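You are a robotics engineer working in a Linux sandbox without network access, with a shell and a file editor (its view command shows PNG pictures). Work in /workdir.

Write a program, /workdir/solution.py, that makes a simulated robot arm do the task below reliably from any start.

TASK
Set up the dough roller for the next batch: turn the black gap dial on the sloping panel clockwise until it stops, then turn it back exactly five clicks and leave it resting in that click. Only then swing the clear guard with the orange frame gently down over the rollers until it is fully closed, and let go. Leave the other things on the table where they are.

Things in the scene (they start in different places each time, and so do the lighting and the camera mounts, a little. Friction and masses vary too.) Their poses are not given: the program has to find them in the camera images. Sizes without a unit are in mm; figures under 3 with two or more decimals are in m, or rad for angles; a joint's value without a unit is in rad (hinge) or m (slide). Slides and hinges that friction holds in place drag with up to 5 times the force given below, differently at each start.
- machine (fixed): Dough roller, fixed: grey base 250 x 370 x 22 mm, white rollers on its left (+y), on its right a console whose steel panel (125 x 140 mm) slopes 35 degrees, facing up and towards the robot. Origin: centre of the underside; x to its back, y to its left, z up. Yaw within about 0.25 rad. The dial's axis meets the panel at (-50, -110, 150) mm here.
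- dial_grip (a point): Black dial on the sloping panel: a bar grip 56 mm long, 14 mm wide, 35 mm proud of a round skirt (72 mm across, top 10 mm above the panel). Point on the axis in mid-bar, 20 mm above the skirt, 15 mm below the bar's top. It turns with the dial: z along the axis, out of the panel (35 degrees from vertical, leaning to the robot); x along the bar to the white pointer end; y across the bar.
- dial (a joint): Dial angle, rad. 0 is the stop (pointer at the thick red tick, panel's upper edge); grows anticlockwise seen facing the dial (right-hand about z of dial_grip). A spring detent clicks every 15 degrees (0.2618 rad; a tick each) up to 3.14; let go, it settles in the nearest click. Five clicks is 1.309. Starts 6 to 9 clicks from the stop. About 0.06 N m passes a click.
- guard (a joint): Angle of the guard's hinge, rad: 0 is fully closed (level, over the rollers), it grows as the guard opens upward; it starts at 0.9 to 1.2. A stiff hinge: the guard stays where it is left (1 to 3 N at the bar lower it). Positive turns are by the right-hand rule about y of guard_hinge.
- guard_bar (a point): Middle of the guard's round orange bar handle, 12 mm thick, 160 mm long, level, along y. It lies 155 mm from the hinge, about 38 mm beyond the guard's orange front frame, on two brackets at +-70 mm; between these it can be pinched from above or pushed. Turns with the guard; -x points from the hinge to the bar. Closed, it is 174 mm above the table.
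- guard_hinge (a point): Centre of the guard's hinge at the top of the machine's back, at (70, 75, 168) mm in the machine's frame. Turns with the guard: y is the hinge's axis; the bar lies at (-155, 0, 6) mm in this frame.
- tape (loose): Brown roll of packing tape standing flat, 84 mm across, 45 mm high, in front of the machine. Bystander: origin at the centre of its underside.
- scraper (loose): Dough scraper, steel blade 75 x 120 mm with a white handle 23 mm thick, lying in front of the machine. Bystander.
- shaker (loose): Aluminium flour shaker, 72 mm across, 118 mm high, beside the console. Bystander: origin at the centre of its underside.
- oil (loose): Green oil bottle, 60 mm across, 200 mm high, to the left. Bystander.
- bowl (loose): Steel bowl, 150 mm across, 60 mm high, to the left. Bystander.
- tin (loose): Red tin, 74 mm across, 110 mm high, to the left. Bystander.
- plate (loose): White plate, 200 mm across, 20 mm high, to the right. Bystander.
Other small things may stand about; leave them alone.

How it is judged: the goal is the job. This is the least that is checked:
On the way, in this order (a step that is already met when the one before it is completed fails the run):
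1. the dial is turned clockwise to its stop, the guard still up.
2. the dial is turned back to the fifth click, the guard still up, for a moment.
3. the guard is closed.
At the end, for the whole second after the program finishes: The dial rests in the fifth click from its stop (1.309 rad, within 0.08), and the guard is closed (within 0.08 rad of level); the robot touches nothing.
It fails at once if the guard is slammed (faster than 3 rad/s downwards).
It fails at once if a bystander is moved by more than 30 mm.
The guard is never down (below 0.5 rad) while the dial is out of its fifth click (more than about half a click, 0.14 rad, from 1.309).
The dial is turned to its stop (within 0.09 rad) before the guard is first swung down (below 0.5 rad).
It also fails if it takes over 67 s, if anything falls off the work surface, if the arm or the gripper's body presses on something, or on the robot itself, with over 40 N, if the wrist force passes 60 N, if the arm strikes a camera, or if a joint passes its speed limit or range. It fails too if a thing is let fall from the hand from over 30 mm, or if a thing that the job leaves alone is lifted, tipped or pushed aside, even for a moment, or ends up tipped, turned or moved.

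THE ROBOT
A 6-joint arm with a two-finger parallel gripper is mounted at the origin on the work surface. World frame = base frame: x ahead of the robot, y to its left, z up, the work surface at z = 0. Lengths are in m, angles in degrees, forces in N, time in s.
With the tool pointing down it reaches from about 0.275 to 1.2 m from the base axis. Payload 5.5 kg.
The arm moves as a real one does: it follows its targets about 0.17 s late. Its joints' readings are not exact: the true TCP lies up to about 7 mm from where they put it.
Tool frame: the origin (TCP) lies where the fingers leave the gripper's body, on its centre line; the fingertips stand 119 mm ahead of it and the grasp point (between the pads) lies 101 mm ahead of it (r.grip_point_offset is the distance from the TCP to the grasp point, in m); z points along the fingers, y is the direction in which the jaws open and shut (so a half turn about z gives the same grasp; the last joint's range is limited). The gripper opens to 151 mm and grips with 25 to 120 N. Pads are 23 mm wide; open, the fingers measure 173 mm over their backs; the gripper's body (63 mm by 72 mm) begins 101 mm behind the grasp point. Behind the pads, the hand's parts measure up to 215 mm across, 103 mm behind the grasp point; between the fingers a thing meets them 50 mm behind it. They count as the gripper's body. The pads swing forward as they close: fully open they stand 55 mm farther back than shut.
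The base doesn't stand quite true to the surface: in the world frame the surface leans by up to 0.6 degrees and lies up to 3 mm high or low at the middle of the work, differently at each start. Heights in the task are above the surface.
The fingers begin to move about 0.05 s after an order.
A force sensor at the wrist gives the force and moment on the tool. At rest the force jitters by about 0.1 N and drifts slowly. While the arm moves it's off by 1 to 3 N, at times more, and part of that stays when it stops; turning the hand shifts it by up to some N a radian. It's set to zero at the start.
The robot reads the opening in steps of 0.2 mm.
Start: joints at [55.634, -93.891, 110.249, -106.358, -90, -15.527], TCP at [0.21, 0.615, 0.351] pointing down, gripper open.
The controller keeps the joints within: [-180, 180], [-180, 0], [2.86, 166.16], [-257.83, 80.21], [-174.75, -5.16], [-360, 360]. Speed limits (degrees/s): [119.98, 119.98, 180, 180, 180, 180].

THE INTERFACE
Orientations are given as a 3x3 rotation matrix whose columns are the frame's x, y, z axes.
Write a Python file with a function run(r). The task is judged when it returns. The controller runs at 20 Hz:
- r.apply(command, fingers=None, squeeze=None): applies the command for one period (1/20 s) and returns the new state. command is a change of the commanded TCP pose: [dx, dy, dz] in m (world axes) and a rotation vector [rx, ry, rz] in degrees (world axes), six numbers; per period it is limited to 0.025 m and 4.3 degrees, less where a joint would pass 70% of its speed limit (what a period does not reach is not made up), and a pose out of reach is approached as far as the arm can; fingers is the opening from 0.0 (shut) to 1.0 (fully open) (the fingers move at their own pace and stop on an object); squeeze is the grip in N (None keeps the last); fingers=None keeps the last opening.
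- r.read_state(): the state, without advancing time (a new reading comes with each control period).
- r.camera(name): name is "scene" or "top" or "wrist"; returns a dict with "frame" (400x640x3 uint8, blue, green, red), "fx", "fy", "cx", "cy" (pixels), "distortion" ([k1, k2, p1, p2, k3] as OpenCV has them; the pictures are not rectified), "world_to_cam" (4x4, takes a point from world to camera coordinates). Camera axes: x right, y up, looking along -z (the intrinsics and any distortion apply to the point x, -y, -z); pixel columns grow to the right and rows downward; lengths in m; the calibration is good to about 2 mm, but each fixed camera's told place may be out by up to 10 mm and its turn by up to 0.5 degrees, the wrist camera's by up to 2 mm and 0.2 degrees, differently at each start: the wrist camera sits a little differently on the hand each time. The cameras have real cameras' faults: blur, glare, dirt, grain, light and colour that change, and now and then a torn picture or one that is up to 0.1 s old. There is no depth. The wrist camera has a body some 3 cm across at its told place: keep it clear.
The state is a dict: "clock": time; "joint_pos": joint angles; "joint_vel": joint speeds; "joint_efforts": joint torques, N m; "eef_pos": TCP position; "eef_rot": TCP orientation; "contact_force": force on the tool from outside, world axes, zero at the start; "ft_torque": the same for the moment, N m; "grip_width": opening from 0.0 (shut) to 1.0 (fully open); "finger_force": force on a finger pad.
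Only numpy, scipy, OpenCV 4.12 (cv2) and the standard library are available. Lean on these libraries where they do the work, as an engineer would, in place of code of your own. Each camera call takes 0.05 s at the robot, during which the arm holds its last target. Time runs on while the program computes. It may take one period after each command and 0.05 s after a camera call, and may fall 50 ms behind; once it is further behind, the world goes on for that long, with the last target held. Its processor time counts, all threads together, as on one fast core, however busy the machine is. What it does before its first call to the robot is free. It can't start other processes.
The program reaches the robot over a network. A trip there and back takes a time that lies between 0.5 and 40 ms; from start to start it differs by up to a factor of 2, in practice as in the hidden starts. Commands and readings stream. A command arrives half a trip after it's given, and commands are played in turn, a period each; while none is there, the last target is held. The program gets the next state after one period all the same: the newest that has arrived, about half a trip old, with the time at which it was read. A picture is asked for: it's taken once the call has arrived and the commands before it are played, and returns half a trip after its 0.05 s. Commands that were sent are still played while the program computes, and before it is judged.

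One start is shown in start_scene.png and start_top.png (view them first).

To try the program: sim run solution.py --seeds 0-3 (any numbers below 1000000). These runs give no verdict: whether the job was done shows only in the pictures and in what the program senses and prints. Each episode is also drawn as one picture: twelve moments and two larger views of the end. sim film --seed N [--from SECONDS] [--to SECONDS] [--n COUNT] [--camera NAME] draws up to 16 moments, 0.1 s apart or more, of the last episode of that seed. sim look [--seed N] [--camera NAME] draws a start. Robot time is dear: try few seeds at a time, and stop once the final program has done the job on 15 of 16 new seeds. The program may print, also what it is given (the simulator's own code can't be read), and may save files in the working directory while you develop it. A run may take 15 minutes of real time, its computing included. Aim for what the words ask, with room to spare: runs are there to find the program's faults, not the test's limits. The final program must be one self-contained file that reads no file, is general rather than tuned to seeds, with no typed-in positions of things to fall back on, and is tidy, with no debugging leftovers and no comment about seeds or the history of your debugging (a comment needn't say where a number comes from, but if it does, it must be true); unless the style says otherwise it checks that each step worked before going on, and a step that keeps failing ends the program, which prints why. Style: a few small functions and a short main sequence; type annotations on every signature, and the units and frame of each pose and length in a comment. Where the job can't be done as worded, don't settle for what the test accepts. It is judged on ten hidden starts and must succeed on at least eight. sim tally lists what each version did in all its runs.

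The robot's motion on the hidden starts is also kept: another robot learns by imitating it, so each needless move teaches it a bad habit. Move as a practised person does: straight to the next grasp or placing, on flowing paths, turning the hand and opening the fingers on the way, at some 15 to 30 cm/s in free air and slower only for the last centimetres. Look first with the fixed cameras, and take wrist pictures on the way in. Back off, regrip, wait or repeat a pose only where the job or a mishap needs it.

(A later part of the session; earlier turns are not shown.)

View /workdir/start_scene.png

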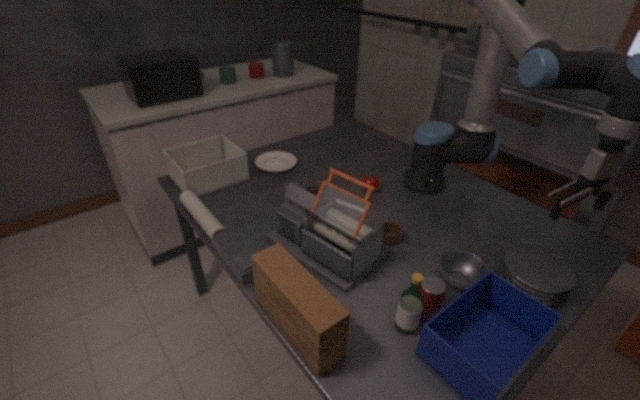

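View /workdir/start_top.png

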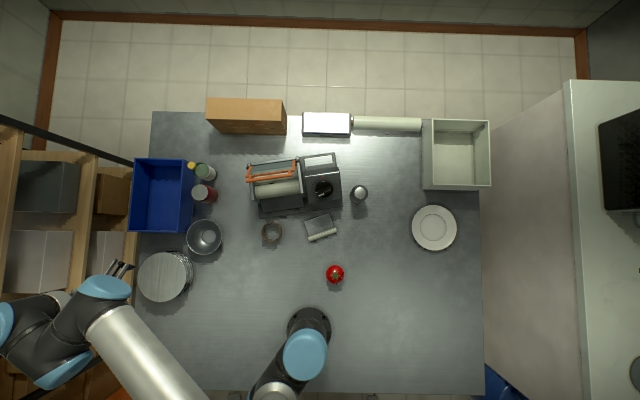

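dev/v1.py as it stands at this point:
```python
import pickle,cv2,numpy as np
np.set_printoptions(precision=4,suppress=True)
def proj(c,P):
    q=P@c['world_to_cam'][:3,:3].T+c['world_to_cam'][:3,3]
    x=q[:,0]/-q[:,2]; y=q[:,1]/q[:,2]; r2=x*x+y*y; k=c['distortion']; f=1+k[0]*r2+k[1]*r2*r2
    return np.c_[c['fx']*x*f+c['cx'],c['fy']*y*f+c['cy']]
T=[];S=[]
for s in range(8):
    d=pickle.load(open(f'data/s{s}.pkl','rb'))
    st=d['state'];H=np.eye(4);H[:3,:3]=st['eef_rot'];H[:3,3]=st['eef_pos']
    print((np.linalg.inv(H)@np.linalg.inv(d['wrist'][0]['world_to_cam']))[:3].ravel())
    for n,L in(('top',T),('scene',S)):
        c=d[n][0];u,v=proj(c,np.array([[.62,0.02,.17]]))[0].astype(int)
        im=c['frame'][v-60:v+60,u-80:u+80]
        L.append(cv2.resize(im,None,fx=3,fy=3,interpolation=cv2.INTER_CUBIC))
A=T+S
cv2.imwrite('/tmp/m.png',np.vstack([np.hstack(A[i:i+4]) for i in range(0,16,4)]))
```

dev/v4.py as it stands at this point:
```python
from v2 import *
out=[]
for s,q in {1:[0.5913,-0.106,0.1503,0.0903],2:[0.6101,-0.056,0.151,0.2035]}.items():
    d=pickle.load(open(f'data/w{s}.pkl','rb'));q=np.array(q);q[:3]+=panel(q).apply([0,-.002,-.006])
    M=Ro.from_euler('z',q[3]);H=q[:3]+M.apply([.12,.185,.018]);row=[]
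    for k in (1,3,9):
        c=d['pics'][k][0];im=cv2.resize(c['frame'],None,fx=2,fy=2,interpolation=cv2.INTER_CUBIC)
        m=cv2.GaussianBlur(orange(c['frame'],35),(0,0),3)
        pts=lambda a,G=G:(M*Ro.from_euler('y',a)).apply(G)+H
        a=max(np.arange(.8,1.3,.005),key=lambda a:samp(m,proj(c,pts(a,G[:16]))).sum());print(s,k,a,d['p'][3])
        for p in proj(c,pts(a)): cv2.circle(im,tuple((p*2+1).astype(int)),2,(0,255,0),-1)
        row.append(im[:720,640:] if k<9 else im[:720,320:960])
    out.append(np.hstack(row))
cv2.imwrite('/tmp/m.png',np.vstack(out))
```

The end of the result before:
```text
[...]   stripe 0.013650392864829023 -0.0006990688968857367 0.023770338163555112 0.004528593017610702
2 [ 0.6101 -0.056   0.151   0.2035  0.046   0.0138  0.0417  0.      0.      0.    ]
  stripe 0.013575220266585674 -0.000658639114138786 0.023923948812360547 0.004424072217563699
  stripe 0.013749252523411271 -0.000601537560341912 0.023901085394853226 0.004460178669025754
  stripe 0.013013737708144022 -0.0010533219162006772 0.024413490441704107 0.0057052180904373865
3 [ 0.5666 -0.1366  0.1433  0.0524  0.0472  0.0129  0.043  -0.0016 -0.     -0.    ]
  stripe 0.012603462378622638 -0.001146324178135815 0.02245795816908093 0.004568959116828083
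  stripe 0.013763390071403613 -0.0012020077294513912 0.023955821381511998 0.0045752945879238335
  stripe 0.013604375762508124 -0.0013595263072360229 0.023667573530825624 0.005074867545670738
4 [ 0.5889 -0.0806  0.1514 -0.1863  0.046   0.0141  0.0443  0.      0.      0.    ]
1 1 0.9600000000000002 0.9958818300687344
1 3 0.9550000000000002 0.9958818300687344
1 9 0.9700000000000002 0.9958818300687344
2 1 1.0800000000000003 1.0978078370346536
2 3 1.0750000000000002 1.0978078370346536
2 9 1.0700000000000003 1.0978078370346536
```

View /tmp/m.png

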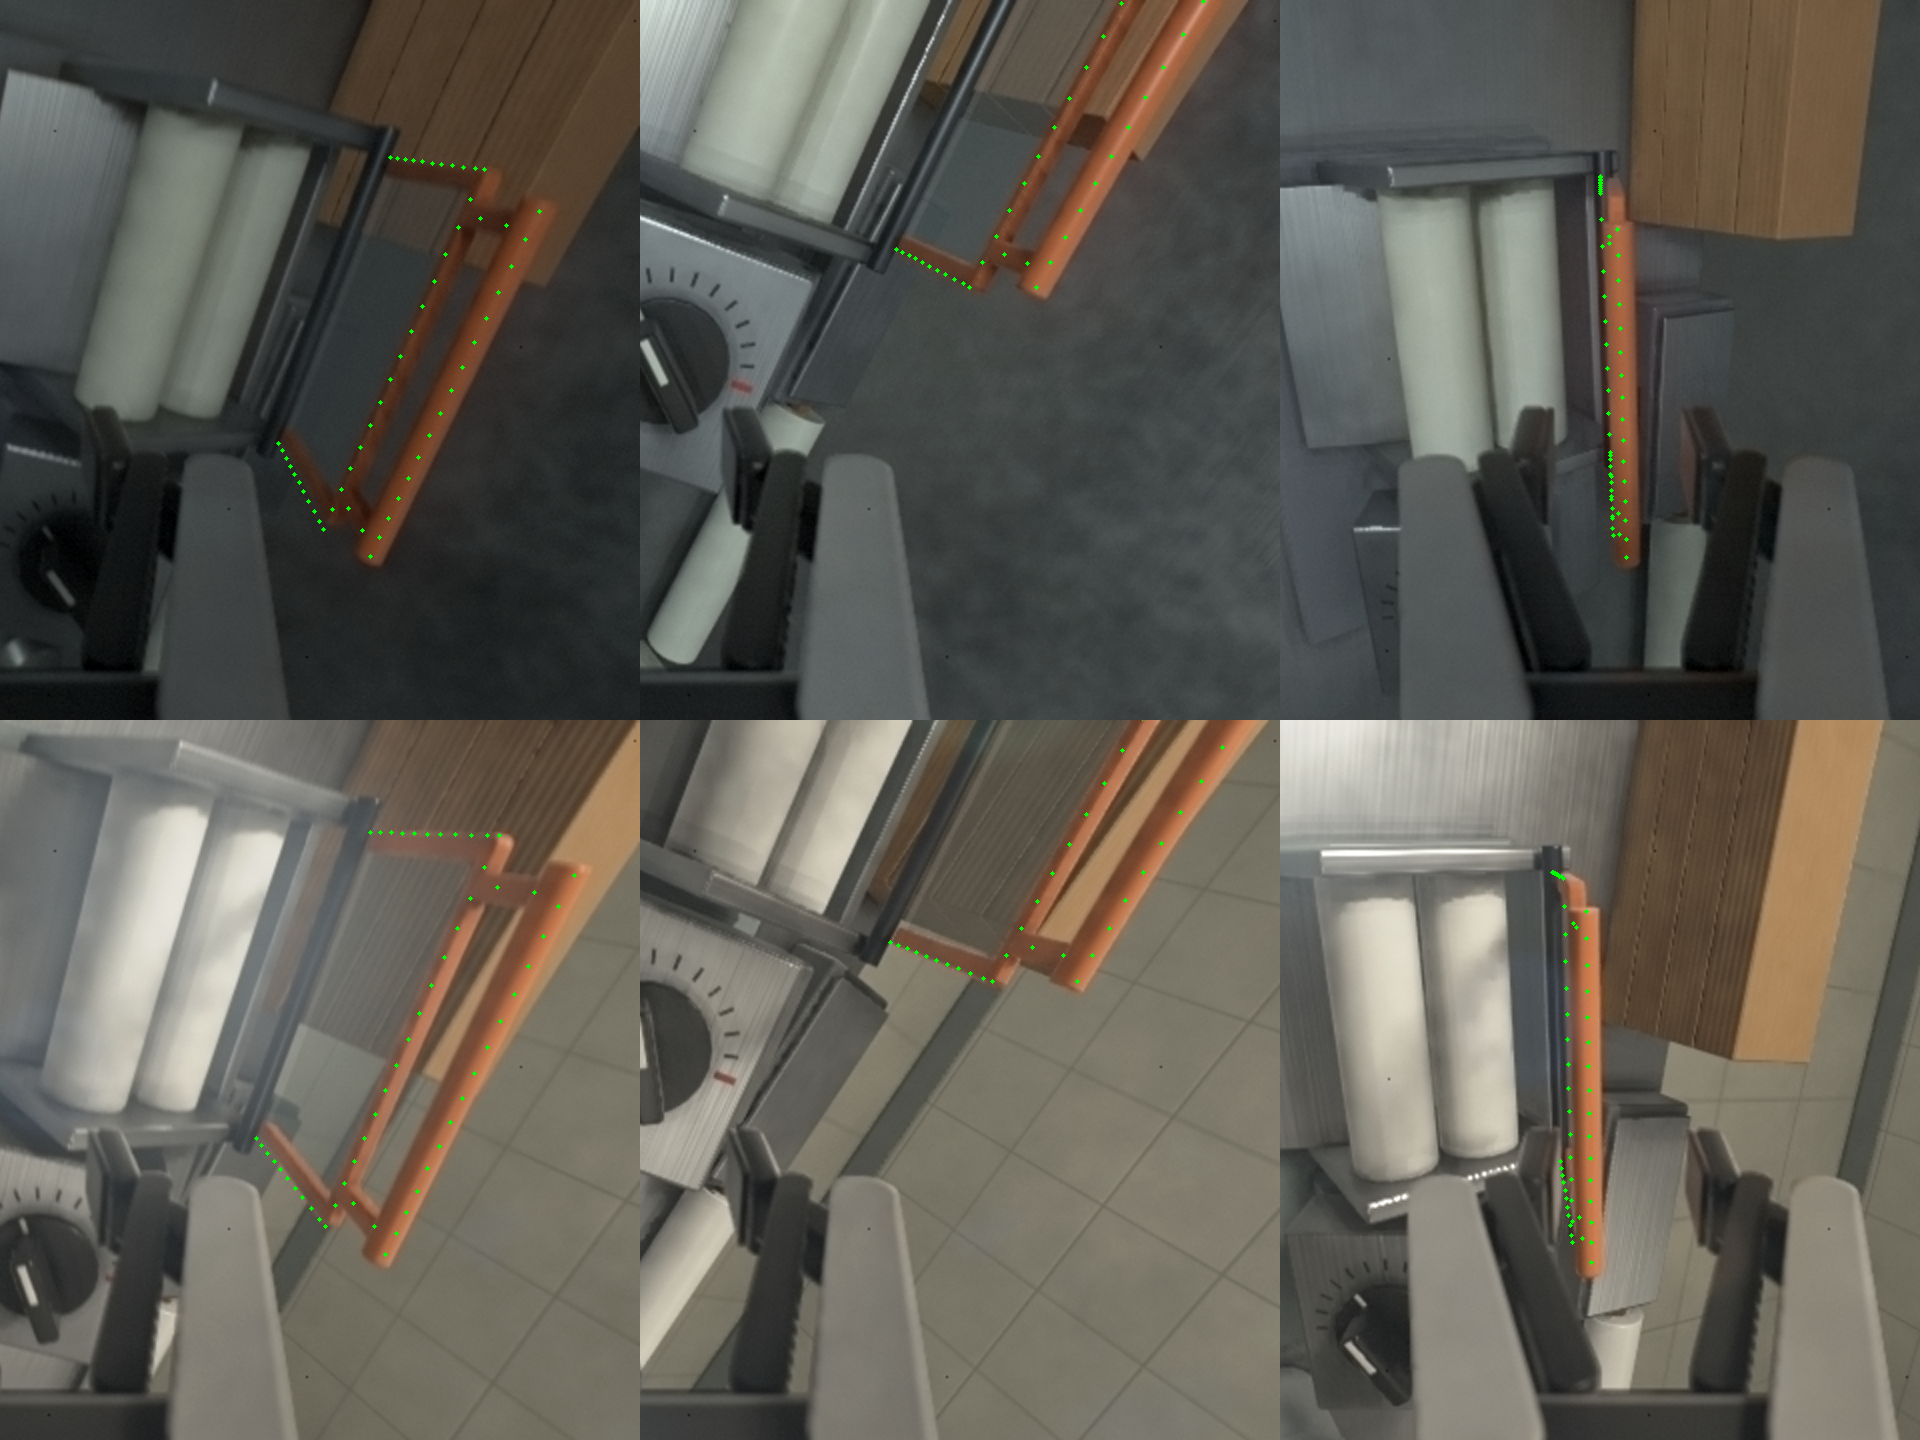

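```bash
cd /workdir; cat > solution.py <<'E'
"""Set the dough roller's gap dial five clicks from its stop, then close the guard.

Lengths are in m, angles in rad, forces in N and times in s, unless a comment says otherwise.
Frames: world (the robot's base); panel (origin where the dial's axis meets the panel, x up the
slope to the red tick, y to the machine's left, z out of the panel); guard (origin at the hinge,
y along it, -x to the bar); tool (z along the fingers, y across the jaws).
"""
from dataclasses import dataclass, replace
from typing import Any, Iterator, Optional, Sequence

import cv2
import numpy as np
from scipy.interpolate import CubicHermiteSpline, CubicSpline
from scipy.ndimage import map_coordinates
from scipy.optimize import least_squares, minimize
from scipy.spatial.transform import Rotation

Array = np.ndarray
View = dict[str, Any]  # a picture with its calibration, from r.camera
Pose = tuple[Array, Rotation]  # grasp point (m) and tool orientation, world frame

PERIOD = 0.05  # s
TRIES = 3
STILL = np.zeros(3)  # m/s

# The machine's shape, m.
SLOPE = np.radians(35)
DIAL_HEIGHT = 0.150  # panel origin above the table
DIAL_TO_HINGE = np.array([0.120, 0.185, 0.018])  # machine's axes
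SKIRT_RADIUS, SKIRT_TOP, GRIP_TOP = 0.036, 0.010, 0.045  # panel frame
TICK_RADIUS, TICK_TOP = 0.047, 0.001  # middle of a tick, panel frame
BAR = np.array([-0.155, 0.0, 0.006])  # middle of the handle, guard frame
ORANGE_LINES = np.vstack([  # centre lines of the handle and the orange frame, guard frame
    np.linspace((-0.155, -0.077, 0.006), (-0.155, 0.077, 0.006), 14),
    np.linspace((-0.117, -0.084, 0.004), (-0.117, 0.084, 0.004), 14),
    np.linspace((-0.105, -0.084, 0.004), (-0.020, -0.084, 0.004), 8),
    np.linspace((-0.105, 0.084, 0.004), (-0.020, 0.084, 0.004), 8)])
CLICK = np.radians(15)
TICKS = CLICK * np.arange(13)  # dial angles
SETTING = 5 * CLICK

# The hand's work.
FULL_OPENING, APPROACH_OPENING, RELEASE_OPENING = 0.151, 0.040, 0.026  # m between the pads
DIAL_GRASP = 0.037  # m, grasp point above the panel: the fingertips stay 9 mm off the skirt
BAR_GRASP = 0.003  # m, grasp point short of the handle's middle, along the fingers
BUMP_FORCE, HOLD_FORCE = 15.0, 35.0  # N, most allowed in free air and with something in hand
STOP_TORQUE = 0.35  # N m about the dial's axis
SEAT_FORCE = 5.0  # N above the hinge's drag


class Failure(Exception):
    """A step did not work and the program cannot go on."""


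def about(axis: str, angle: float) -> Array:
    """Rotation matrix for a turn (rad) about a coordinate axis."""
    return cv2.Rodrigues(np.eye(3)["xyz".index(axis)] * angle)[0]


@dataclass(frozen=True)
class Machine:
    """Where the machine stands."""

    dial: Array  # panel origin, m, world frame
    yaw: float  # rad about world z

    @property
    def axes(self) -> Array:
        """The panel's axes as columns, world frame."""
        return about("z", self.yaw) @ about("y", -SLOPE)

    @property
    def normal(self) -> Array:
        """The dial's axis, out of the panel, world frame."""
        return self.axes[:, 2]

    def from_panel(self, points: Array) -> Array:
        """Points (m) from the panel frame to the world frame."""
        return points @ self.axes.T + self.dial

    def from_guard(self, points: Array, angle: float) -> Array:
        """Points (m) from the frame of the guard, open by angle (rad), to the world frame."""
        return (points @ about("y", angle).T + DIAL_TO_HINGE) @ about("z", self.yaw).T + self.dial

    def hand(self, angle: float) -> Rotation:
        """Tool orientation (world frame) facing the panel, with x along a dial angle (rad)."""
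        return Rotation.from_matrix(self.axes @ about("z", angle) @ about("x", np.pi))

    def dial_pose(self, angle: float, gap: float = 0.0) -> Pose:
        """Hand pose for the dial at angle (rad), gap (m) short of the grasp."""
        return self.dial + (DIAL_GRASP + gap) * self.normal, self.hand(angle)

    def bar_pose(self, angle: float, gap: float = 0.0) -> Pose:
        """Hand pose for the handle of the guard at angle (rad), gap (m) short of the grasp."""
        return self.from_guard(BAR, angle) + (BAR_GRASP + gap) * self.normal, self.hand(np.pi / 2)


# ---------------------------------------------------------------- seeing

def project(view: View, points: Array) -> Array:
    """Pixels (column, row) of points (m, world frame) in an array of any shape."""
    cam = points @ view["world_to_cam"][:3, :3].T + view["world_to_cam"][:3, 3]
    xy = cam[..., :2] / cam[..., 2:] * (-1, 1)
    r2 = (xy ** 2).sum(-1, keepdims=True)
    k1, k2, _, _, k3 = view["distortion"]
    xy *= 1 + r2 * (k1 + r2 * (k2 + r2 * k3))
    return xy * (view["fx"], view["fy"]) + (view["cx"], view["cy"])


def back_project(view: View, pixels: Array, height: float) -> Array:
    """Points (m, world frame) at a height (m) that are seen at the pixels (column, row)."""
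    matrix = np.array([[view["fx"], 0, view["cx"]], [0, view["fy"], view["cy"]], [0, 0, 1]])
    xy = cv2.undistortPoints(pixels[:, None].astype(float), matrix, np.asarray(view["distortion"]))
    to_world = np.linalg.inv(view["world_to_cam"])
    rays = np.c_[xy[:, 0] * (1, -1), -np.ones(len(xy))] @ to_world[:3, :3].T
    return to_world[:3, 3] + rays * (height - to_world[2, 3]) / rays[:, 2:]


def sample(image: Array, pixels: Array) -> Array:
    """Values of a one-channel image at pixels (column, row); zero outside it."""
    return map_coordinates(image, [pixels[..., 1], pixels[..., 0]], order=1)


def brightness(view: View) -> Array:
    """Log brightness, in which contrasts hardly depend on the light."""
    return np.log(cv2.cvtColor(view["frame"], cv2.COLOR_BGR2GRAY).astype(np.float32) + 8)


def orangeness(view: View) -> Array:
    """High where the picture is orange, low where it is grey, yellow or pure red."""
    blue, green, red = cv2.split(cv2.GaussianBlur(view["frame"].astype(np.float32), (0, 0), 0.8))
    return np.maximum(np.minimum(red - green, 3 * (green - blue) + 0.3 * (red - green) + 5), 0)


def polar(angle: Array, along: Array, across: Array, height: float) -> Array:
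    """Panel-frame points (m) along and across the ray at a dial angle (rad); broadcasts."""
    x = along * np.cos(angle) - across * np.sin(angle)
    y = along * np.sin(angle) + across * np.cos(angle)
    return np.stack([x, y, np.full_like(x, height)], -1)


def fit_orange_frame(top: View, scene: View) -> Optional[tuple[Machine, float]]:
    """The machine and the guard's angle (rad) that put the orange frame where both views see it."""
    ridges = [cv2.morphologyEx(orangeness(view), cv2.MORPH_TOPHAT, np.ones((9, 9), np.uint8))
              for view in (top, scene)]
    coarse, fine = ([np.sqrt(cv2.GaussianBlur(ridge, (0, 0), blur)) for ridge in ridges]
                    for blur in (3.5, 1.2))

    def lines(p: Array) -> Array:  # p: dial x, y (m, world), yaw, guard angle, scene shift (px)
        return Machine(np.r_[p[:2], DIAL_HEIGHT], p[2]).from_guard(ORANGE_LINES, p[3])

    def support(maps: list[Array], points: Array, shift: Array) -> Array:
        return (sample(maps[0], project(top, points)).mean(-1)
                * sample(maps[1], project(scene, points) + shift).mean(-1))

    def cost(p: Array, maps: list[Array]) -> float:  # the shift absorbs the cameras' disagreement
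        return 5e-4 * p[4:] @ p[4:] - np.log(support(maps, lines(p), p[4:]) + 1e-6)

    strongest = np.argpartition(-ridges[0].ravel(), 600)[:600:3]
    pixels = np.c_[np.unravel_index(strongest, ridges[0].shape)[::-1]]
    guesses = []
    for yaw in np.linspace(-0.24, 0.24, 5):
        for angle in (0.95, 1.15):  # try the handle's middle at each orange pixel
            bar = Machine(np.r_[0, 0, DIAL_HEIGHT], yaw).from_guard(BAR, angle)
            moves = back_project(top, pixels, bar[2]) - bar
            scores = support(coarse, lines(np.r_[0, 0, yaw, angle]) + moves[:, None], np.zeros(2))
            guesses.append((scores.max(), np.r_[moves[scores.argmax(), :2], yaw, angle, 0, 0]))
    p = max(guesses, key=lambda guess: guess[0])[1]
    for maps in (coarse, fine):
        simplex = p + np.vstack([np.zeros(6), np.diag([0.008, 0.008, 0.05, 0.06, 3, 3])])
        p = minimize(cost, p, (maps,), "Nelder-Mead",
                     options={"initial_simplex": simplex, "xatol": 0.1, "fatol": 3e-4}).x
    if abs(p[2]) > 0.4 or not 0.7 < p[3] < 1.4:
        return None
    return Machine(np.r_[p[:2], DIAL_HEIGHT], p[2]), p[3]


def centre_on_dial(view: View, guess: Machine) -> Optional[Machine]:
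    """Slide the guess, by up to 40 mm in the panel's plane, onto the dark skirt and its ticks."""
    x, y = np.mgrid[-95:96, -95:96] * 0.001  # m, panel frame; one cell is 1 mm
    grey = brightness(view)
    panel, skirt = (sample(grey, project(view, guess.from_panel(np.dstack([x, y, 0 * x + z]))))
                    for z in (TICK_TOP, SKIRT_TOP))
    radius, angle = np.hypot(x, y)[40:-40, 40:-40], np.arctan2(y, x)[40:-40, 40:-40]
    off_tick = radius * np.abs(angle[..., None] - TICKS).min(-1)
    ticks = np.exp(-(off_tick / 0.002) ** 2) * (np.abs(radius - TICK_RADIUS) < 0.004)
    marks = cv2.morphologyEx(panel, cv2.MORPH_BLACKHAT, np.ones((5, 5), np.uint8))
    plain = cv2.morphologyEx(skirt, cv2.MORPH_OPEN, np.ones((11, 11), np.uint8))
    match = sum(cv2.matchTemplate(image, pattern.astype(np.float32), cv2.TM_CCOEFF_NORMED)
                for image, pattern in ((marks, ticks), (plain, radius > SKIRT_RADIUS)))
    _, score, _, (column, row) = cv2.minMaxLoc(match)
    if score < 0.45:
        return None
    return replace(guess, dial=guess.from_panel(np.array([row - 40, column - 40, 0]) * 0.001))


def fit_ticks(view: View, guess: Machine) -> Optional[Machine]:
    """The machine's place and yaw from the ticks round the dial, seen by the wrist camera."""
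    grey = brightness(view)
    centres = polar(TICKS, TICK_RADIUS, 0.0, TICK_TOP)
    patches = polar(TICKS[:, None, None], TICK_RADIUS + np.linspace(-0.008, 0.008, 25)[:, None],
                    np.linspace(-0.004, 0.004, 13), TICK_TOP)

    def misses(p: Array, seen: Array) -> Array:  # p: panel origin (m, world), yaw; result in px
        return (project(view, Machine(p[:3], p[3]).from_panel(centres)) - seen).ravel()

    p = np.r_[guess.dial, guess.yaw]
    for _ in range(3):
        pixels = project(view, Machine(p[:3], p[3]).from_panel(patches))
        values = sample(grey, pixels)
        dark = np.maximum(np.minimum(values[..., :1], values[..., -1:]) - values, 0)
        dark = np.maximum(dark - 0.3 * dark.max((1, 2), keepdims=True), 0)[..., None]
        seen = (dark * pixels).sum((1, 2)) / (dark.sum((1, 2)) + 1e-9)
        fit = least_squares(misses, p, args=(seen,), loss="cauchy", f_scale=0.4,
                            x_scale=[1, 1, 1, 20], ftol=1e-3, max_nfev=15)
        p = fit.x
    agreeing = np.linalg.norm(fit.fun.reshape(-1, 2), axis=1) < 0.7
    if agreeing.sum() < 8 or abs(p[3] - guess.yaw) > 0.1 or abs(p[2] - DIAL_HEIGHT) > 0.025:
        return None
    return Machine(p[:3], p[3])


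def pointer_angle(view: View, machine: Machine) -> tuple[float, float]:
    """The dial's angle (rad) and the contrast of the white stripe that shows it."""
    angles = np.radians(np.arange(-10.0, 190.0))
    points = polar(angles[:, None, None], np.linspace(0.006, 0.024, 10)[:, None],
                   np.array([-0.0055, -0.001, 0.001, 0.0055]), GRIP_TOP)
    values = sample(brightness(view), project(view, machine.from_panel(points)))
    contrast = (values @ [-0.5, 0.5, 0.5, -0.5]).mean(1)
    return angles[contrast.argmax()], contrast.max()


def guard_angle(view: View, machine: Machine, near: float) -> Optional[float]:
    """The guard's angle (rad), within 0.2 of near, from the handle in a wrist picture."""
    angles = near + np.linspace(-0.2, 0.2, 81)
    bars = np.array([machine.from_guard(ORANGE_LINES[:14], angle) for angle in angles])
    eye = np.linalg.inv(view["world_to_cam"])[:3, 3]
    across = np.cross(bars - eye, machine.axes[:, 1])
    across /= np.linalg.norm(across, axis=-1, keepdims=True)
    offsets = np.array([-0.008, -0.004, 0.004, 0.008])[:, None]  # m: either side of each edge
    pixels = project(view, bars[:, :, None] + across[:, :, None] * offsets)
    values = sample(orangeness(view) / np.exp(brightness(view)), pixels)
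    contrast = (values @ [-0.5, 0.5, 0.5, -0.5]).mean(1)
    return angles[contrast.argmax()] if contrast.max() > 0.1 else None


def nearest_click(angle: float) -> float:
    """The click (rad) nearest to a dial angle (rad)."""
    return CLICK * round(angle / CLICK)


# ---------------------------------------------------------------- moving

class Arm:
    """The robot, steered by the pose of its grasp point."""

    def __init__(self, robot: Any) -> None:
        self.robot = robot
        self.reach = np.array([0, 0, robot.grip_point_offset])  # m, TCP to grasp point, tool frame
        self.state = robot.read_state()
        self.point, self.turn = self.measured()  # commanded pose, world frame
        self.velocity = np.zeros(6)  # commanded, m/s and rad/s, world axes
        self.opening, self.squeeze = FULL_OPENING, 25.0  # commanded, m and N
        self.tare()

    def measured(self) -> Pose:
        """The pose that the joints report."""
        turn = Rotation.from_matrix(self.state["eef_rot"])
        return self.state["eef_pos"] + turn.apply(self.reach), turn

    def tare(self) -> None:
        """Take the present wrist readings as zero."""
        self.zero = np.r_[self.state["contact_force"], self.state["ft_torque"]]

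    def force(self) -> Array:
        """Force on the tool since the last tare, N, world axes."""
        return self.state["contact_force"] - self.zero[:3]

    def torque(self) -> Array:
        """Moment on the tool since the last tare, N m, world axes."""
        return self.state["ft_torque"] - self.zero[3:]

    def width(self) -> float:
        """Measured distance between the pads, m."""
        return self.state["grip_width"] * FULL_OPENING

    def step(self, point: Array, turn: Rotation, limit: float = HOLD_FORCE) -> None:
        """Command a pose (m, world frame) for one period; give up at a force over limit (N)."""
        spin = (turn * self.turn.inv()).as_rotvec()
        shift = point - turn.apply(self.reach) - self.point + self.turn.apply(self.reach)
        self.state = self.robot.apply(np.r_[shift, np.degrees(spin)],
                                      self.opening / FULL_OPENING, self.squeeze)
        self.velocity = np.r_[point - self.point, spin] / PERIOD
        self.point, self.turn = point, turn
        if np.linalg.norm(self.force()) > limit:
            raise Failure(f"the hand met a force of {np.linalg.norm(self.force()):.0f} N")

    def glide(self, poses: Sequence[Pose], times: Sequence[float], onward: Array = STILL,
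              limit: float = BUMP_FORCE) -> None:
        """Flow through poses at times (s from now), ending at velocity onward (m/s, world)."""
        start = self.turn
        knots = [np.r_[point, (turn * start.inv()).as_rotvec()]
                 for point, turn in [(self.point, start), *poses]]
        path = CubicSpline([0, *times], knots,
                           bc_type=((1, self.velocity), (1, np.r_[onward, 0, 0, 0])))
        for pose in path(np.linspace(0, times[-1], round(times[-1] / PERIOD) + 1)[1:]):
            self.step(pose[:3], Rotation.from_rotvec(pose[3:]) * start, limit)

    def give(self) -> Array:
        """A step (m, world axes) that yields to the force on the hand."""
        force = self.force()
        return 1.5e-5 * force * max(0.0, 1 - 2.0 / (np.linalg.norm(force) + 1e-9))

    def pinch(self, thickness: float, squeeze: float) -> bool:
        """Close with squeeze (N); true if the pads stop on something of that thickness (m)."""
        self.opening, self.squeeze = 0.0, squeeze
        for count in range(30):
            before = self.width()
            self.step(self.point + self.give(), self.turn)
            if count > 3 and before - self.width() < 0.0003 and self.width() < thickness + 0.010:
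                break
        return abs(self.width() - thickness) < 0.004

    def let_go(self, opening: float) -> None:
        """Open to opening (m) and wait until the pads are clear."""
        self.opening = opening
        for _ in range(20):
            self.step(self.point, self.turn)
            if self.width() > 0.020:
                return
        raise Failure("the fingers did not open")


def sweep(start: float, end: float, peak: float, onward: float = 0.0) -> Array:
    """Angles (rad), one a period, easing from rest to the rate onward; peak rate in rad/s."""
    count = max(round(1.5 * abs(end - start) / peak / PERIOD), 8)
    path = CubicHermiteSpline([0, count * PERIOD], [start, end], [0, onward])
    return path(PERIOD * np.arange(1, count + 1))


def lowering(start: float, slow_from: float, end: float, peak: float, creep: float) -> Iterator[float]:
    """Falling angles (rad), one a period: briskly (peak, rad/s), then slowly (creep, rad/s)."""
    yield from sweep(start, slow_from, peak, -creep)
    yield from np.arange(slow_from, end, -creep * PERIOD)[1:]


# ---------------------------------------------------------------- the job

def survey(robot: Any) -> tuple[Machine, float, float]:
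    """The machine, the dial's angle and the guard's angle (rad), roughly, by the fixed cameras."""
    for _ in range(TRIES):
        top = robot.camera("top")
        found = fit_orange_frame(top, robot.camera("scene"))
        machine = found and centre_on_dial(top, found[0])
        if machine:
            angle = nearest_click(pointer_angle(top, machine)[0])
            return machine, float(np.clip(angle, 6 * CLICK, 9 * CLICK)), found[1]
    raise Failure("the fixed cameras do not show the machine")


def read_dial(arm: Arm, guess: Machine) -> tuple[Machine, float]:
    """The machine and the dial's angle (rad), from a wrist picture."""
    for _ in range(2 * TRIES):
        view = arm.robot.camera("wrist")
        centred = centre_on_dial(view, guess)
        machine = centred and fit_ticks(view, centred)
        if machine:
            angle, contrast = pointer_angle(view, machine)
            if contrast > 0.25:
                return machine, angle
        arm.velocity = np.zeros(6)
    raise Failure("the wrist camera cannot read the dial")


def fly_to_dial(arm: Arm, machine: Machine, angle: float) -> tuple[Machine, float]:
    """Swing round the base and onto the dial's axis; the machine and dial angle (rad) seen there."""
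    arm.opening = APPROACH_OPENING
    point, turn = machine.dial_pose(angle, 0.125)
    midway = (arm.point + point) / 2
    midway[:2] *= np.linalg.norm([arm.point[:2], point[:2]], axis=1).mean() / np.hypot(*midway[:2])
    midway[2] = point[2] + 0.015
    half_turn = (turn * arm.turn.inv()) ** 0.45 * arm.turn
    arm.glide([(midway, half_turn), (point, turn), machine.dial_pose(angle, 0.095)],
              [1.8, 3.7, 4.05], -0.10 * machine.normal)
    return read_dial(arm, machine)


def grasp_dial(arm: Arm, machine: Machine, angle: float) -> Machine:
    """Come down the axis, looking once more, and pinch the dial's grip; the machine as seen."""
    arm.glide([machine.dial_pose(angle, 0.050)], [0.55], -0.07 * machine.normal)
    closer = read_dial(arm, machine)[0]
    if np.linalg.norm(closer.dial - machine.dial) > 0.004:  # one of the pictures was old
        arm.glide([(arm.point, arm.turn)], [0.2])
        closer = read_dial(arm, closer)[0]
    arm.glide([closer.dial_pose(angle)], [0.8])
    arm.tare()
    if not arm.pinch(0.014, 40.0):
        raise Failure(f"the dial's grip is not between the pads ({arm.width() * 1000:.0f} mm)")
    return closer


def turn_to_stop(arm: Arm, machine: Machine, angle: float) -> None:
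    """Turn the held dial clockwise from angle (rad) until the wrist feels the stop."""
    for target in lowering(angle, 0.03, -0.2, 1.3, 0.15):
        arm.step(arm.point + arm.give(), machine.hand(target))
        if target < CLICK and arm.torque() @ machine.normal > STOP_TORQUE:
            return
    raise Failure("no stop was felt at the red tick")


def turn_back(arm: Arm, machine: Machine) -> None:
    """Turn the held dial back to its setting, let go and draw the fingers clear."""
    start = (machine.hand(0).inv() * arm.turn).as_rotvec() @ [0, 0, -1]
    for target in [*sweep(start, SETTING, 1.3), *[SETTING] * 3]:
        arm.step(arm.point + arm.give(), machine.hand(target))
    arm.let_go(APPROACH_OPENING)
    arm.glide([machine.dial_pose(SETTING, 0.090)], [0.75], 0.14 * machine.normal, HOLD_FORCE)


def set_dial(arm: Arm, machine: Machine, angle: float) -> Machine:
    """Turn the dial from angle (rad) to its stop and back to the setting, checked by eye."""
    for _ in range(TRIES):
        machine = grasp_dial(arm, machine, nearest_click(angle))
        turn_to_stop(arm, machine, nearest_click(angle))
        turn_back(arm, machine)
        angle = read_dial(arm, machine)[1]
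        if abs(angle - SETTING) < 0.08:
            return machine
    raise Failure(f"the dial rests at {angle / CLICK:.1f} clicks, not at 5")


def read_guard(arm: Arm, machine: Machine, near: float) -> float:
    """The guard's angle (rad), expected near the one given, from a wrist picture."""
    for _ in range(TRIES):
        angle = guard_angle(arm.robot.camera("wrist"), machine, near)
        if angle is not None:
            return angle
        arm.velocity = np.zeros(6)
    raise Failure("the wrist camera cannot find the guard's handle")


def grasp_bar(arm: Arm, machine: Machine, angle: float) -> float:
    """Go to the handle of the guard at about angle (rad) and pinch it; the angle as seen."""
    travel = np.linalg.norm(machine.bar_pose(angle, 0.050)[0] - arm.point)  # m
    arm.glide([machine.bar_pose(angle, 0.050)], [0.3 + travel / 0.2], -0.08 * machine.normal)
    angle = read_guard(arm, machine, angle)
    arm.glide([machine.bar_pose(angle)], [0.8])
    arm.tare()
    if not arm.pinch(0.012, 25.0):
        raise Failure(f"the guard's handle is not between the pads ({arm.width() * 1000:.0f} mm)")
    return angle


def swing_down(arm: Arm, machine: Machine, angle: float) -> None:
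    """Lead the held handle round the hinge from angle (rad) until the guard is felt to seat."""
    offset = arm.point - machine.bar_pose(angle)[0]  # m, world axes
    drags = []  # N, along the arc
    for target in lowering(angle, 0.04, -0.10, 0.9, 0.10):
        upward = about("z", machine.yaw) @ about("y", target)[:, 2]
        give = arm.give()
        offset += give - upward * (give @ upward)
        arm.step(machine.bar_pose(target)[0] + offset, arm.turn)
        if target > 0.04:
            drags.append(arm.force() @ upward)
        elif arm.force() @ upward > np.median(drags[-8:]) + SEAT_FORCE:
            return


def close_guard(arm: Arm, machine: Machine, angle: float) -> None:
    """Close the guard from about angle (rad), let go and draw back, checked by eye."""
    for _ in range(TRIES):
        swing_down(arm, machine, grasp_bar(arm, machine, angle))
        arm.let_go(RELEASE_OPENING)
        arm.glide([machine.bar_pose(0.0, 0.070)], [0.8], limit=HOLD_FORCE)
        angle = read_guard(arm, machine, 0.0)
        if angle < 0.06:
            return
    raise Failure(f"the guard stays open by {angle:.2f} rad")


def run(r: Any) -> None:
    """Do the job, or stop and say why."""
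    arm = Arm(r)
    try:
        machine, dial, guard = survey(r)
        machine, dial = fly_to_dial(arm, machine, dial)
        machine = set_dial(arm, machine, dial)
        close_guard(arm, machine, guard)
        print("Done: the dial is in its fifth click and the guard is closed.")
    except Failure as reason:
        print(f"Stopped: {reason}.")
E
cat > dev/tv.py <<'E'
import sys;sys.path.insert(0,'.')
import pickle,time,numpy as np,solution as S
np.set_printoptions(precision=4,suppress=True,linewidth=150)
class R:
    def __init__(s,d,k): s.d=d;s.k=k
    def camera(s,n): return s.d[n][s.k]
for s in range(8):
    d=pickle.load(open(f'data/s{s}.pkl','rb'))
    for k in range(3):
        t=time.process_time();m,a,g=S.survey(R(d,k));print(s,m.dial,round(m.yaw,3),np.degrees(S.pointer_angle(d['top'][k],m)[0]).round(),round(g,3),round(time.process_time()-t,3))
    if s in(1,2,3,4):
        w=pickle.load(open(f'data/w{s}.pkl','rb'))
        for k in (2,3,4,5,6,7):
            v=w['pics'][k][0];t=time.process_time();c=S.centre_on_dial(v,m);t1=time.process_time();f=c and S.fit_ticks(v,c);t2=time.process_time()
            if f: a,ct=S.pointer_angle(v,f);print('   ',k,f.dial,round(f.yaw,3),np.degrees(a).round(),round(ct,2),round(t1-t,3),round(t2-t1,3));F=f if k==4 else locals().get('F')
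            else: print('   ',k,c,None)
        print('    guard',[S.guard_angle(w['pics'][k][0],F,g) for k in (3,8,9)])
E
python3 dev/tv.py
cat > dev/kin.py <<'E'
import sys;sys.path.insert(0,'.')
import numpy as np,itertools,solution as S
from scipy.spatial.transform import Rotation as Ro
np.set_printoptions(precision=2,suppress=True,linewidth=150)
a=[0,-.6127,-.57155,0,0,0];d=[.1807,0,0,.17415,.11985,.11655+.1637];al=[np.pi/2,0,0,np.pi/2,-np.pi/2,0]
def fk(q):
    T=np.diag([-1.,-1,1,1]);Z=[]
    for i in range(6):
        Z.append(T[:3,2:].copy());c,s,ca,sa=np.cos(q[i]),np.sin(q[i]),np.cos(al[i]),np.sin(al[i])
        T=T@np.array([[c,-s*ca,s*sa,a[i]*c],[s,c*ca,-c*sa,a[i]*s],[0,sa,ca,d[i]],[0,0,0,1]])
    return T,np.array([np.r_[np.cross(z[:,0],T[:3,3]-z[:,1]),z[:,0]] for z in Z]).T
q0=np.radians([55.634,-93.891,110.249,-106.358,-90,-15.527]);T0=fk(q0)[0]
R0=np.array([[.3229,.9464,0],[.9464,-.3229,0],[0,0,-1]]);X=Ro.from_matrix(T0[:3,:3].T@R0).as_matrix()
class M:
    grip_point_offset=.1007
    def __init__(s): s.q=q0.copy();s.P=T0[:3,3].copy();s.R=T0[:3,:3].copy();s.L=[];s.w=1
    def read_state(s): return dict(eef_pos=s.P,eef_rot=s.R@X,contact_force=np.zeros(3),ft_torque=np.zeros(3),grip_width=s.w)
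    def apply(s,c,f,sq):
        s.w=max(f,.013/.151);s.P=s.P+c[:3];s.R=Ro.from_rotvec(c[3:],degrees=True).as_matrix()@s.R;q=s.q.copy()
        for _ in range(4):
            T,J=fk(q);q+=np.linalg.solve(J,np.r_[s.P-T[:3,3],Ro.from_matrix(s.R@T[:3,:3].T).as_rotvec()])
        s.L.append(np.r_[np.degrees(abs(q-s.q))*20/[120,120,180,180,180,180],np.linalg.norm(c[:3])*20,np.linalg.norm(c[3:]),np.degrees(q[2]),s.P+s.R[:,2]*.1007]);s.q=q
        return s.read_state()
S.STOP_TORQUE=-1
for x,y,yaw in itertools.product((.60,.68),(-.08,.09),(-.27,.27)):
  for ang,g in((6,.9),(9,1.2)):
    m=S.Machine(np.r_[x,y,0]+S.about('z',yaw)@[-.05,-.11,.15],yaw);r=M();arm=S.Arm(r)
    seq=iter([ang*S.CLICK]*2+[S.SETTING]);S.read_dial=lambda a,b:(m,next(seq));S.read_guard=lambda a,b,n:n
    S.fly_to_dial(arm,m,ang*S.CLICK);n=len(r.L);S.set_dial(arm,m,ang*S.CLICK);S.close_guard(arm,m,g)
    L=np.array(r.L);print(x,y,yaw,ang,L[:n,:9].max(0),L[n:,:9].max(0),len(L)/20)
print(np.c_[L[:n:4,9:],L[:n:4,:8]])
E
python3 dev/kin.py
```

```text
0 [ 0.5876 -0.0303  0.1586] -0.205 137.0 1.242 0.087
0 [ 0.5875 -0.0309  0.158 ] -0.205 135.0 1.235 0.087
0 [ 0.5878 -0.03    0.158 ] -0.203 137.0 1.237 0.082
1 [ 0.5925 -0.0976  0.1655] 0.077 132.0 1.098 0.096
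1 [ 0.5926 -0.0972  0.1649] 0.075 133.0 1.088 0.086
1 [ 0.593  -0.0981  0.1643] 0.074 132.0 1.078 0.086
    2 [ 0.5996 -0.1089  0.1416] 0.089 133.0 1.31 0.014 0.012
    3 [ 0.5976 -0.1078  0.1435] 0.09 133.0 1.29 0.013 0.011
    4 [ 0.5974 -0.1078  0.1434] 0.089 133.0 1.31 0.012 0.01
    5 [ 0.5973 -0.1075  0.1437] 0.092 133.0 1.35 0.013 0.01
    6 [ 0.5966 -0.1057  0.1439] 0.092 132.0 1.28 0.012 0.011
    7 [ 0.597  -0.1062  0.1436] 0.092 133.0 1.21 0.013 0.01
    guard [np.float64(0.9534148813736039), np.float64(0.9484148813736039), np.float64(0.9834148813736039)]
2 [ 0.6222 -0.0572  0.1615] 0.208 117.0 1.205 0.095
2 [ 0.6228 -0.0559  0.1615] 0.211 122.0 1.202 0.11
2 [ 0.6227 -0.0571  0.1609] 0.213 119.0 1.2 0.106
    2 [ 0.6162 -0.057   0.1444] 0.2 118.0 1.09 0.013 0.009
    3 [ 0.616  -0.0567  0.1444] 0.203 119.0 1.08 0.012 0.01
    4 [ 0.6156 -0.0567  0.1447] 0.204 119.0 1.07 0.012 0.009
    5 [ 0.6156 -0.0566  0.1446] 0.205 119.0 1.05 0.012 0.011
    6 [ 0.6144 -0.0562  0.1449] 0.204 118.0 1.08 0.013 0.009
    7 [ 0.6151 -0.0566  0.1445] 0.207 112.0 0.38 0.012 0.009
    guard [np.float64(1.0654859754380521), np.float64(1.0104859754380522), np.float64(1.060485975438052)]
3 [ 0.5687 -0.1471  0.1454] 0.044 131.0 0.926 0.079
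3 [ 0.5691 -0.1475  0.146 ] 0.044 131.0 0.927 0.076
3 [ 0.5692 -0.1474  0.1466] 0.041 132.0 0.93 0.081
    2 Machine(dial=array([ 0.5646, -0.1366,  0.1437]), yaw=np.float64(0.04097160164502257)) None
    3 [ 0.5646 -0.1368  0.143 ] 0.05 133.0 1.02 0.012 0.009
    4 [ 0.5651 -0.1369  0.1424] 0.051 134.0 0.99 0.012 0.009
    5 [ 0.5653 -0.1368  0.1425] 0.053 133.0 1.03 0.013 0.009
    6 [ 0.5652 -0.1357  0.1428] 0.053 138.0 1.17 0.012 0.008
    7 [ 0.5659 -0.1365  0.1418] 0.053 138.0 1.05 0.012 0.008
    guard [np.float64(0.9700345902967524), np.float64(0.9750345902967523), np.float64(0.9850345902967523)]
4 [ 0.59   -0.083   0.1511] -0.215 115.0 0.993 0.088
4 [ 0.5903 -0.0828  0.1517] -0.215 116.0 1.0 0.084
4 [ 0.5898 -0.0828  0.1511] -0.214 114.0 0.998 0.079
    2 [ 0.5953 -0.084   0.1448] -0.179 115.0 0.97 0.013 0.01
    3 [ 0.5944 -0.0837  0.1446] -0.186 115.0 1.09 0.012 0.009
    4 [ 0.5939 -0.0833  0.1452] -0.185 115.0 1.11 0.012 0.01
    5 [ 0.5941 -0.0831  0.1453] -0.183 116.0 1.26 0.012 0.011
    6 [ 0.5937 -0.0818  0.1463] -0.185 114.0 1.12 0.012 0.01
    7 [ 0.5933 -0.0819  0.1473] -0.186 114.0 1.02 0.012 0.01
    guard [np.float64(0.9831342026777453), np.float64(0.9981342026777453), np.float64(1.0081342026777453)]
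5 [ 0.5999 -0.0642  0.1689] 0.23 93.0 1.141 0.091
5 [ 0.6011 -0.0644  0.1655] 0.244 95.0 1.117 0.082
5 [ 0.6017 -0.0644  0.1672] 0.245 98.0 1.134 0.094
6 [ 0.586  -0.1206  0.1546] -0.057 129.0 1.084 0.083
6 [ 0.5846 -0.1195  0.1649] -0.05 128.0 1.194 0.086
6 [ 0.5855 -0.1205  0.1626] -0.048 128.0 1.17 0.078
7 [ 0.6218 -0.162   0.1603] 0.223 120.0 1.218 0.08
7 [ 0.6226 -0.1617  0.1598] 0.229 123.0 1.214 0.071
7 [ 0.6218 -0.1624  0.1598] 0.224 119.0 1.215 0.093
0.6 -0.08 -0.27 6 [  0.63   0.25   0.1    0.15   0.22   0.37   0.32   0.7  145.99] [  0.5    0.23   0.08   0.24   0.17   0.42   0.24   3.75 151.71] 15.25
0.6 -0.08 -0.27 9 [  0.66   0.27   0.11   0.15   0.25   0.45   0.32   1.18 145.99] [  0.46   0.24   0.08   0.24   0.16   0.42   0.24   3.79 151.71] 16.75
0.6 -0.08 0.27 6 [  0.55   0.19   0.09   0.13   0.18   0.41   0.37   0.97 135.04] [  0.26   0.17   0.07   0.25   0.04   0.42   0.24   3.75 151.68] 15.25
0.6 -0.08 0.27 9 [  0.59   0.21   0.1    0.16   0.22   0.52   0.37   1.7  135.04] [  0.29   0.17   0.07   0.25   0.05   0.42   0.24   3.79 151.68] 16.75
0.6 0.09 -0.27 6 [  0.38   0.21   0.09   0.11   0.13   0.23   0.24   0.7  147.7 ] [  0.39   0.27   0.1    0.19   0.15   0.42   0.24   3.75 152.7 ] 15.25
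0.6 0.09 -0.27 9 [  0.41   0.22   0.1    0.11   0.16   0.32   0.24   1.18 147.7 ] [  0.34   0.26   0.11   0.19   0.13   0.42   0.24   3.79 152.7 ] 16.75
0.6 0.09 0.27 6 [  0.52   0.21   0.09   0.14   0.19   0.38   0.3    0.97 141.81] [  0.41   0.23   0.08   0.22   0.12   0.42   0.24   3.75 153.86] 15.25
0.6 0.09 0.27 9 [  0.56   0.23   0.1    0.15   0.22   0.48   0.3    1.7  141.81] [  0.4    0.23   0.08   0.22   0.12   0.42   0.24   3.79 153.86] 16.75
0.68 -0.08 -0.27 6 [  0.43   0.18   0.09   0.11   0.15   0.26   0.31   0.7  143.32] [  0.34   0.21   0.08   0.18   0.13   0.42   0.24   3.75 146.04] 15.25
0.68 -0.08 -0.27 9 [  0.45   0.19   0.11   0.11   0.18   0.35   0.32   1.18 143.32] [  0.31   0.21   0.1    0.18   0.11   0.42   0.24   3.79 146.04] 16.75
0.68 -0.08 0.27 6 [  0.44   0.13   0.07   0.1    0.16   0.34   0.36   0.97 131.82] [  0.23   0.18   0.07   0.2    0.05   0.42   0.24   3.75 147.43] 15.25
0.68 -0.08 0.27 9 [  0.47   0.14   0.09   0.11   0.19   0.44   0.37   1.7  131.82] [  0.25   0.18   0.07   0.2    0.06   0.42   0.24   3.79 147.43] 16.75
0.68 0.09 -0.27 6 [  0.28   0.15   0.09   0.09   0.09   0.19   0.25   0.7  144.04] [  0.27   0.21   0.11   0.16   0.1    0.42   0.24   3.75 147.03] 15.25
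0.68 0.09 -0.27 9 [  0.3    0.16   0.1    0.1    0.11   0.28   0.25   1.18 144.04] [  0.23   0.21   0.12   0.16   0.09   0.42   0.24   3.79 147.03] 16.75
0.68 0.09 0.27 6 [  0.4    0.15   0.08   0.11   0.15   0.3    0.3    0.97 138.41] [  0.31   0.21   0.08   0.18   0.1    0.42   0.24   3.75 148.33] 15.25
0.68 0.09 0.27 9 [  0.43   0.16   0.09   0.11   0.18   0.4    0.3    1.7  138.41] [  0.3    0.21   0.08   0.18   0.09   0.42   0.24   3.79 148.33] 16.75
[[ 0.21  0.62  0.25  0.01  0.    0.    0.    0.    0.01  0.01  0.04]
 [ 0.22  0.61  0.25  0.05  0.01  0.    0.    0.02  0.07  0.08  0.36]
 [ 0.24  0.6   0.26  0.09  0.02  0.    0.    0.03  0.12  0.14  0.64]
 [ 0.27  0.58  0.26  0.12  0.03  0.01  0.01  0.04  0.17  0.19  0.89]
 [ 0.31  0.55  0.27  0.14  0.04  0.02  0.02  0.05  0.21  0.23  1.11]
 [ 0.35  0.52  0.27  0.16  0.06  0.03  0.04  0.05  0.24  0.25  1.29]
 [ 0.4   0.48  0.28  0.19  0.07  0.04  0.06  0.04  0.27  0.27  1.44]
 [ 0.44  0.44  0.29  0.21  0.09  0.05  0.08  0.03  0.3   0.28  1.56]
 [ 0.47  0.4   0.29  0.23  0.11  0.07  0.1   0.    0.33  0.29  1.64]
 [ 0.5   0.34  0.3   0.27  0.13  0.08  0.1   0.03  0.35  0.29  1.69]
 [ 0.53  0.29  0.3   0.31  0.15  0.09  0.1   0.07  0.38  0.3   1.7 ]
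 [ 0.54  0.23  0.31  0.36  0.16  0.09  0.08  0.11  0.39  0.3   1.67]
 [ 0.55  0.17  0.31  0.41  0.16  0.08  0.04  0.15  0.4   0.3   1.6 ]
 [ 0.56  0.12  0.31  0.43  0.13  0.06  0.01  0.18  0.4   0.28  1.49]
 [ 0.56  0.07  0.31  0.41  0.09  0.04  0.04  0.18  0.38  0.26  1.33]
 [ 0.56  0.02  0.31  0.35  0.04  0.02  0.06  0.15  0.33  0.22  1.13]
 [ 0.56 -0.01  0.3   0.26  0.01  0.01  0.05  0.11  0.26  0.18  0.89]
 [ 0.57 -0.04  0.3   0.15  0.04  0.01  0.01  0.07  0.17  0.13  0.61]
 [ 0.57 -0.05  0.29  0.04  0.06  0.02  0.04  0.02  0.06  0.08  0.29]
 [ 0.58 -0.05  0.27  0.06  0.08  0.02  0.09  0.01  0.04  0.08  0.01]
 [ 0.59 -0.05  0.26  0.07  0.1   0.02  0.11  0.02  0.05  0.1   0.02]]
```

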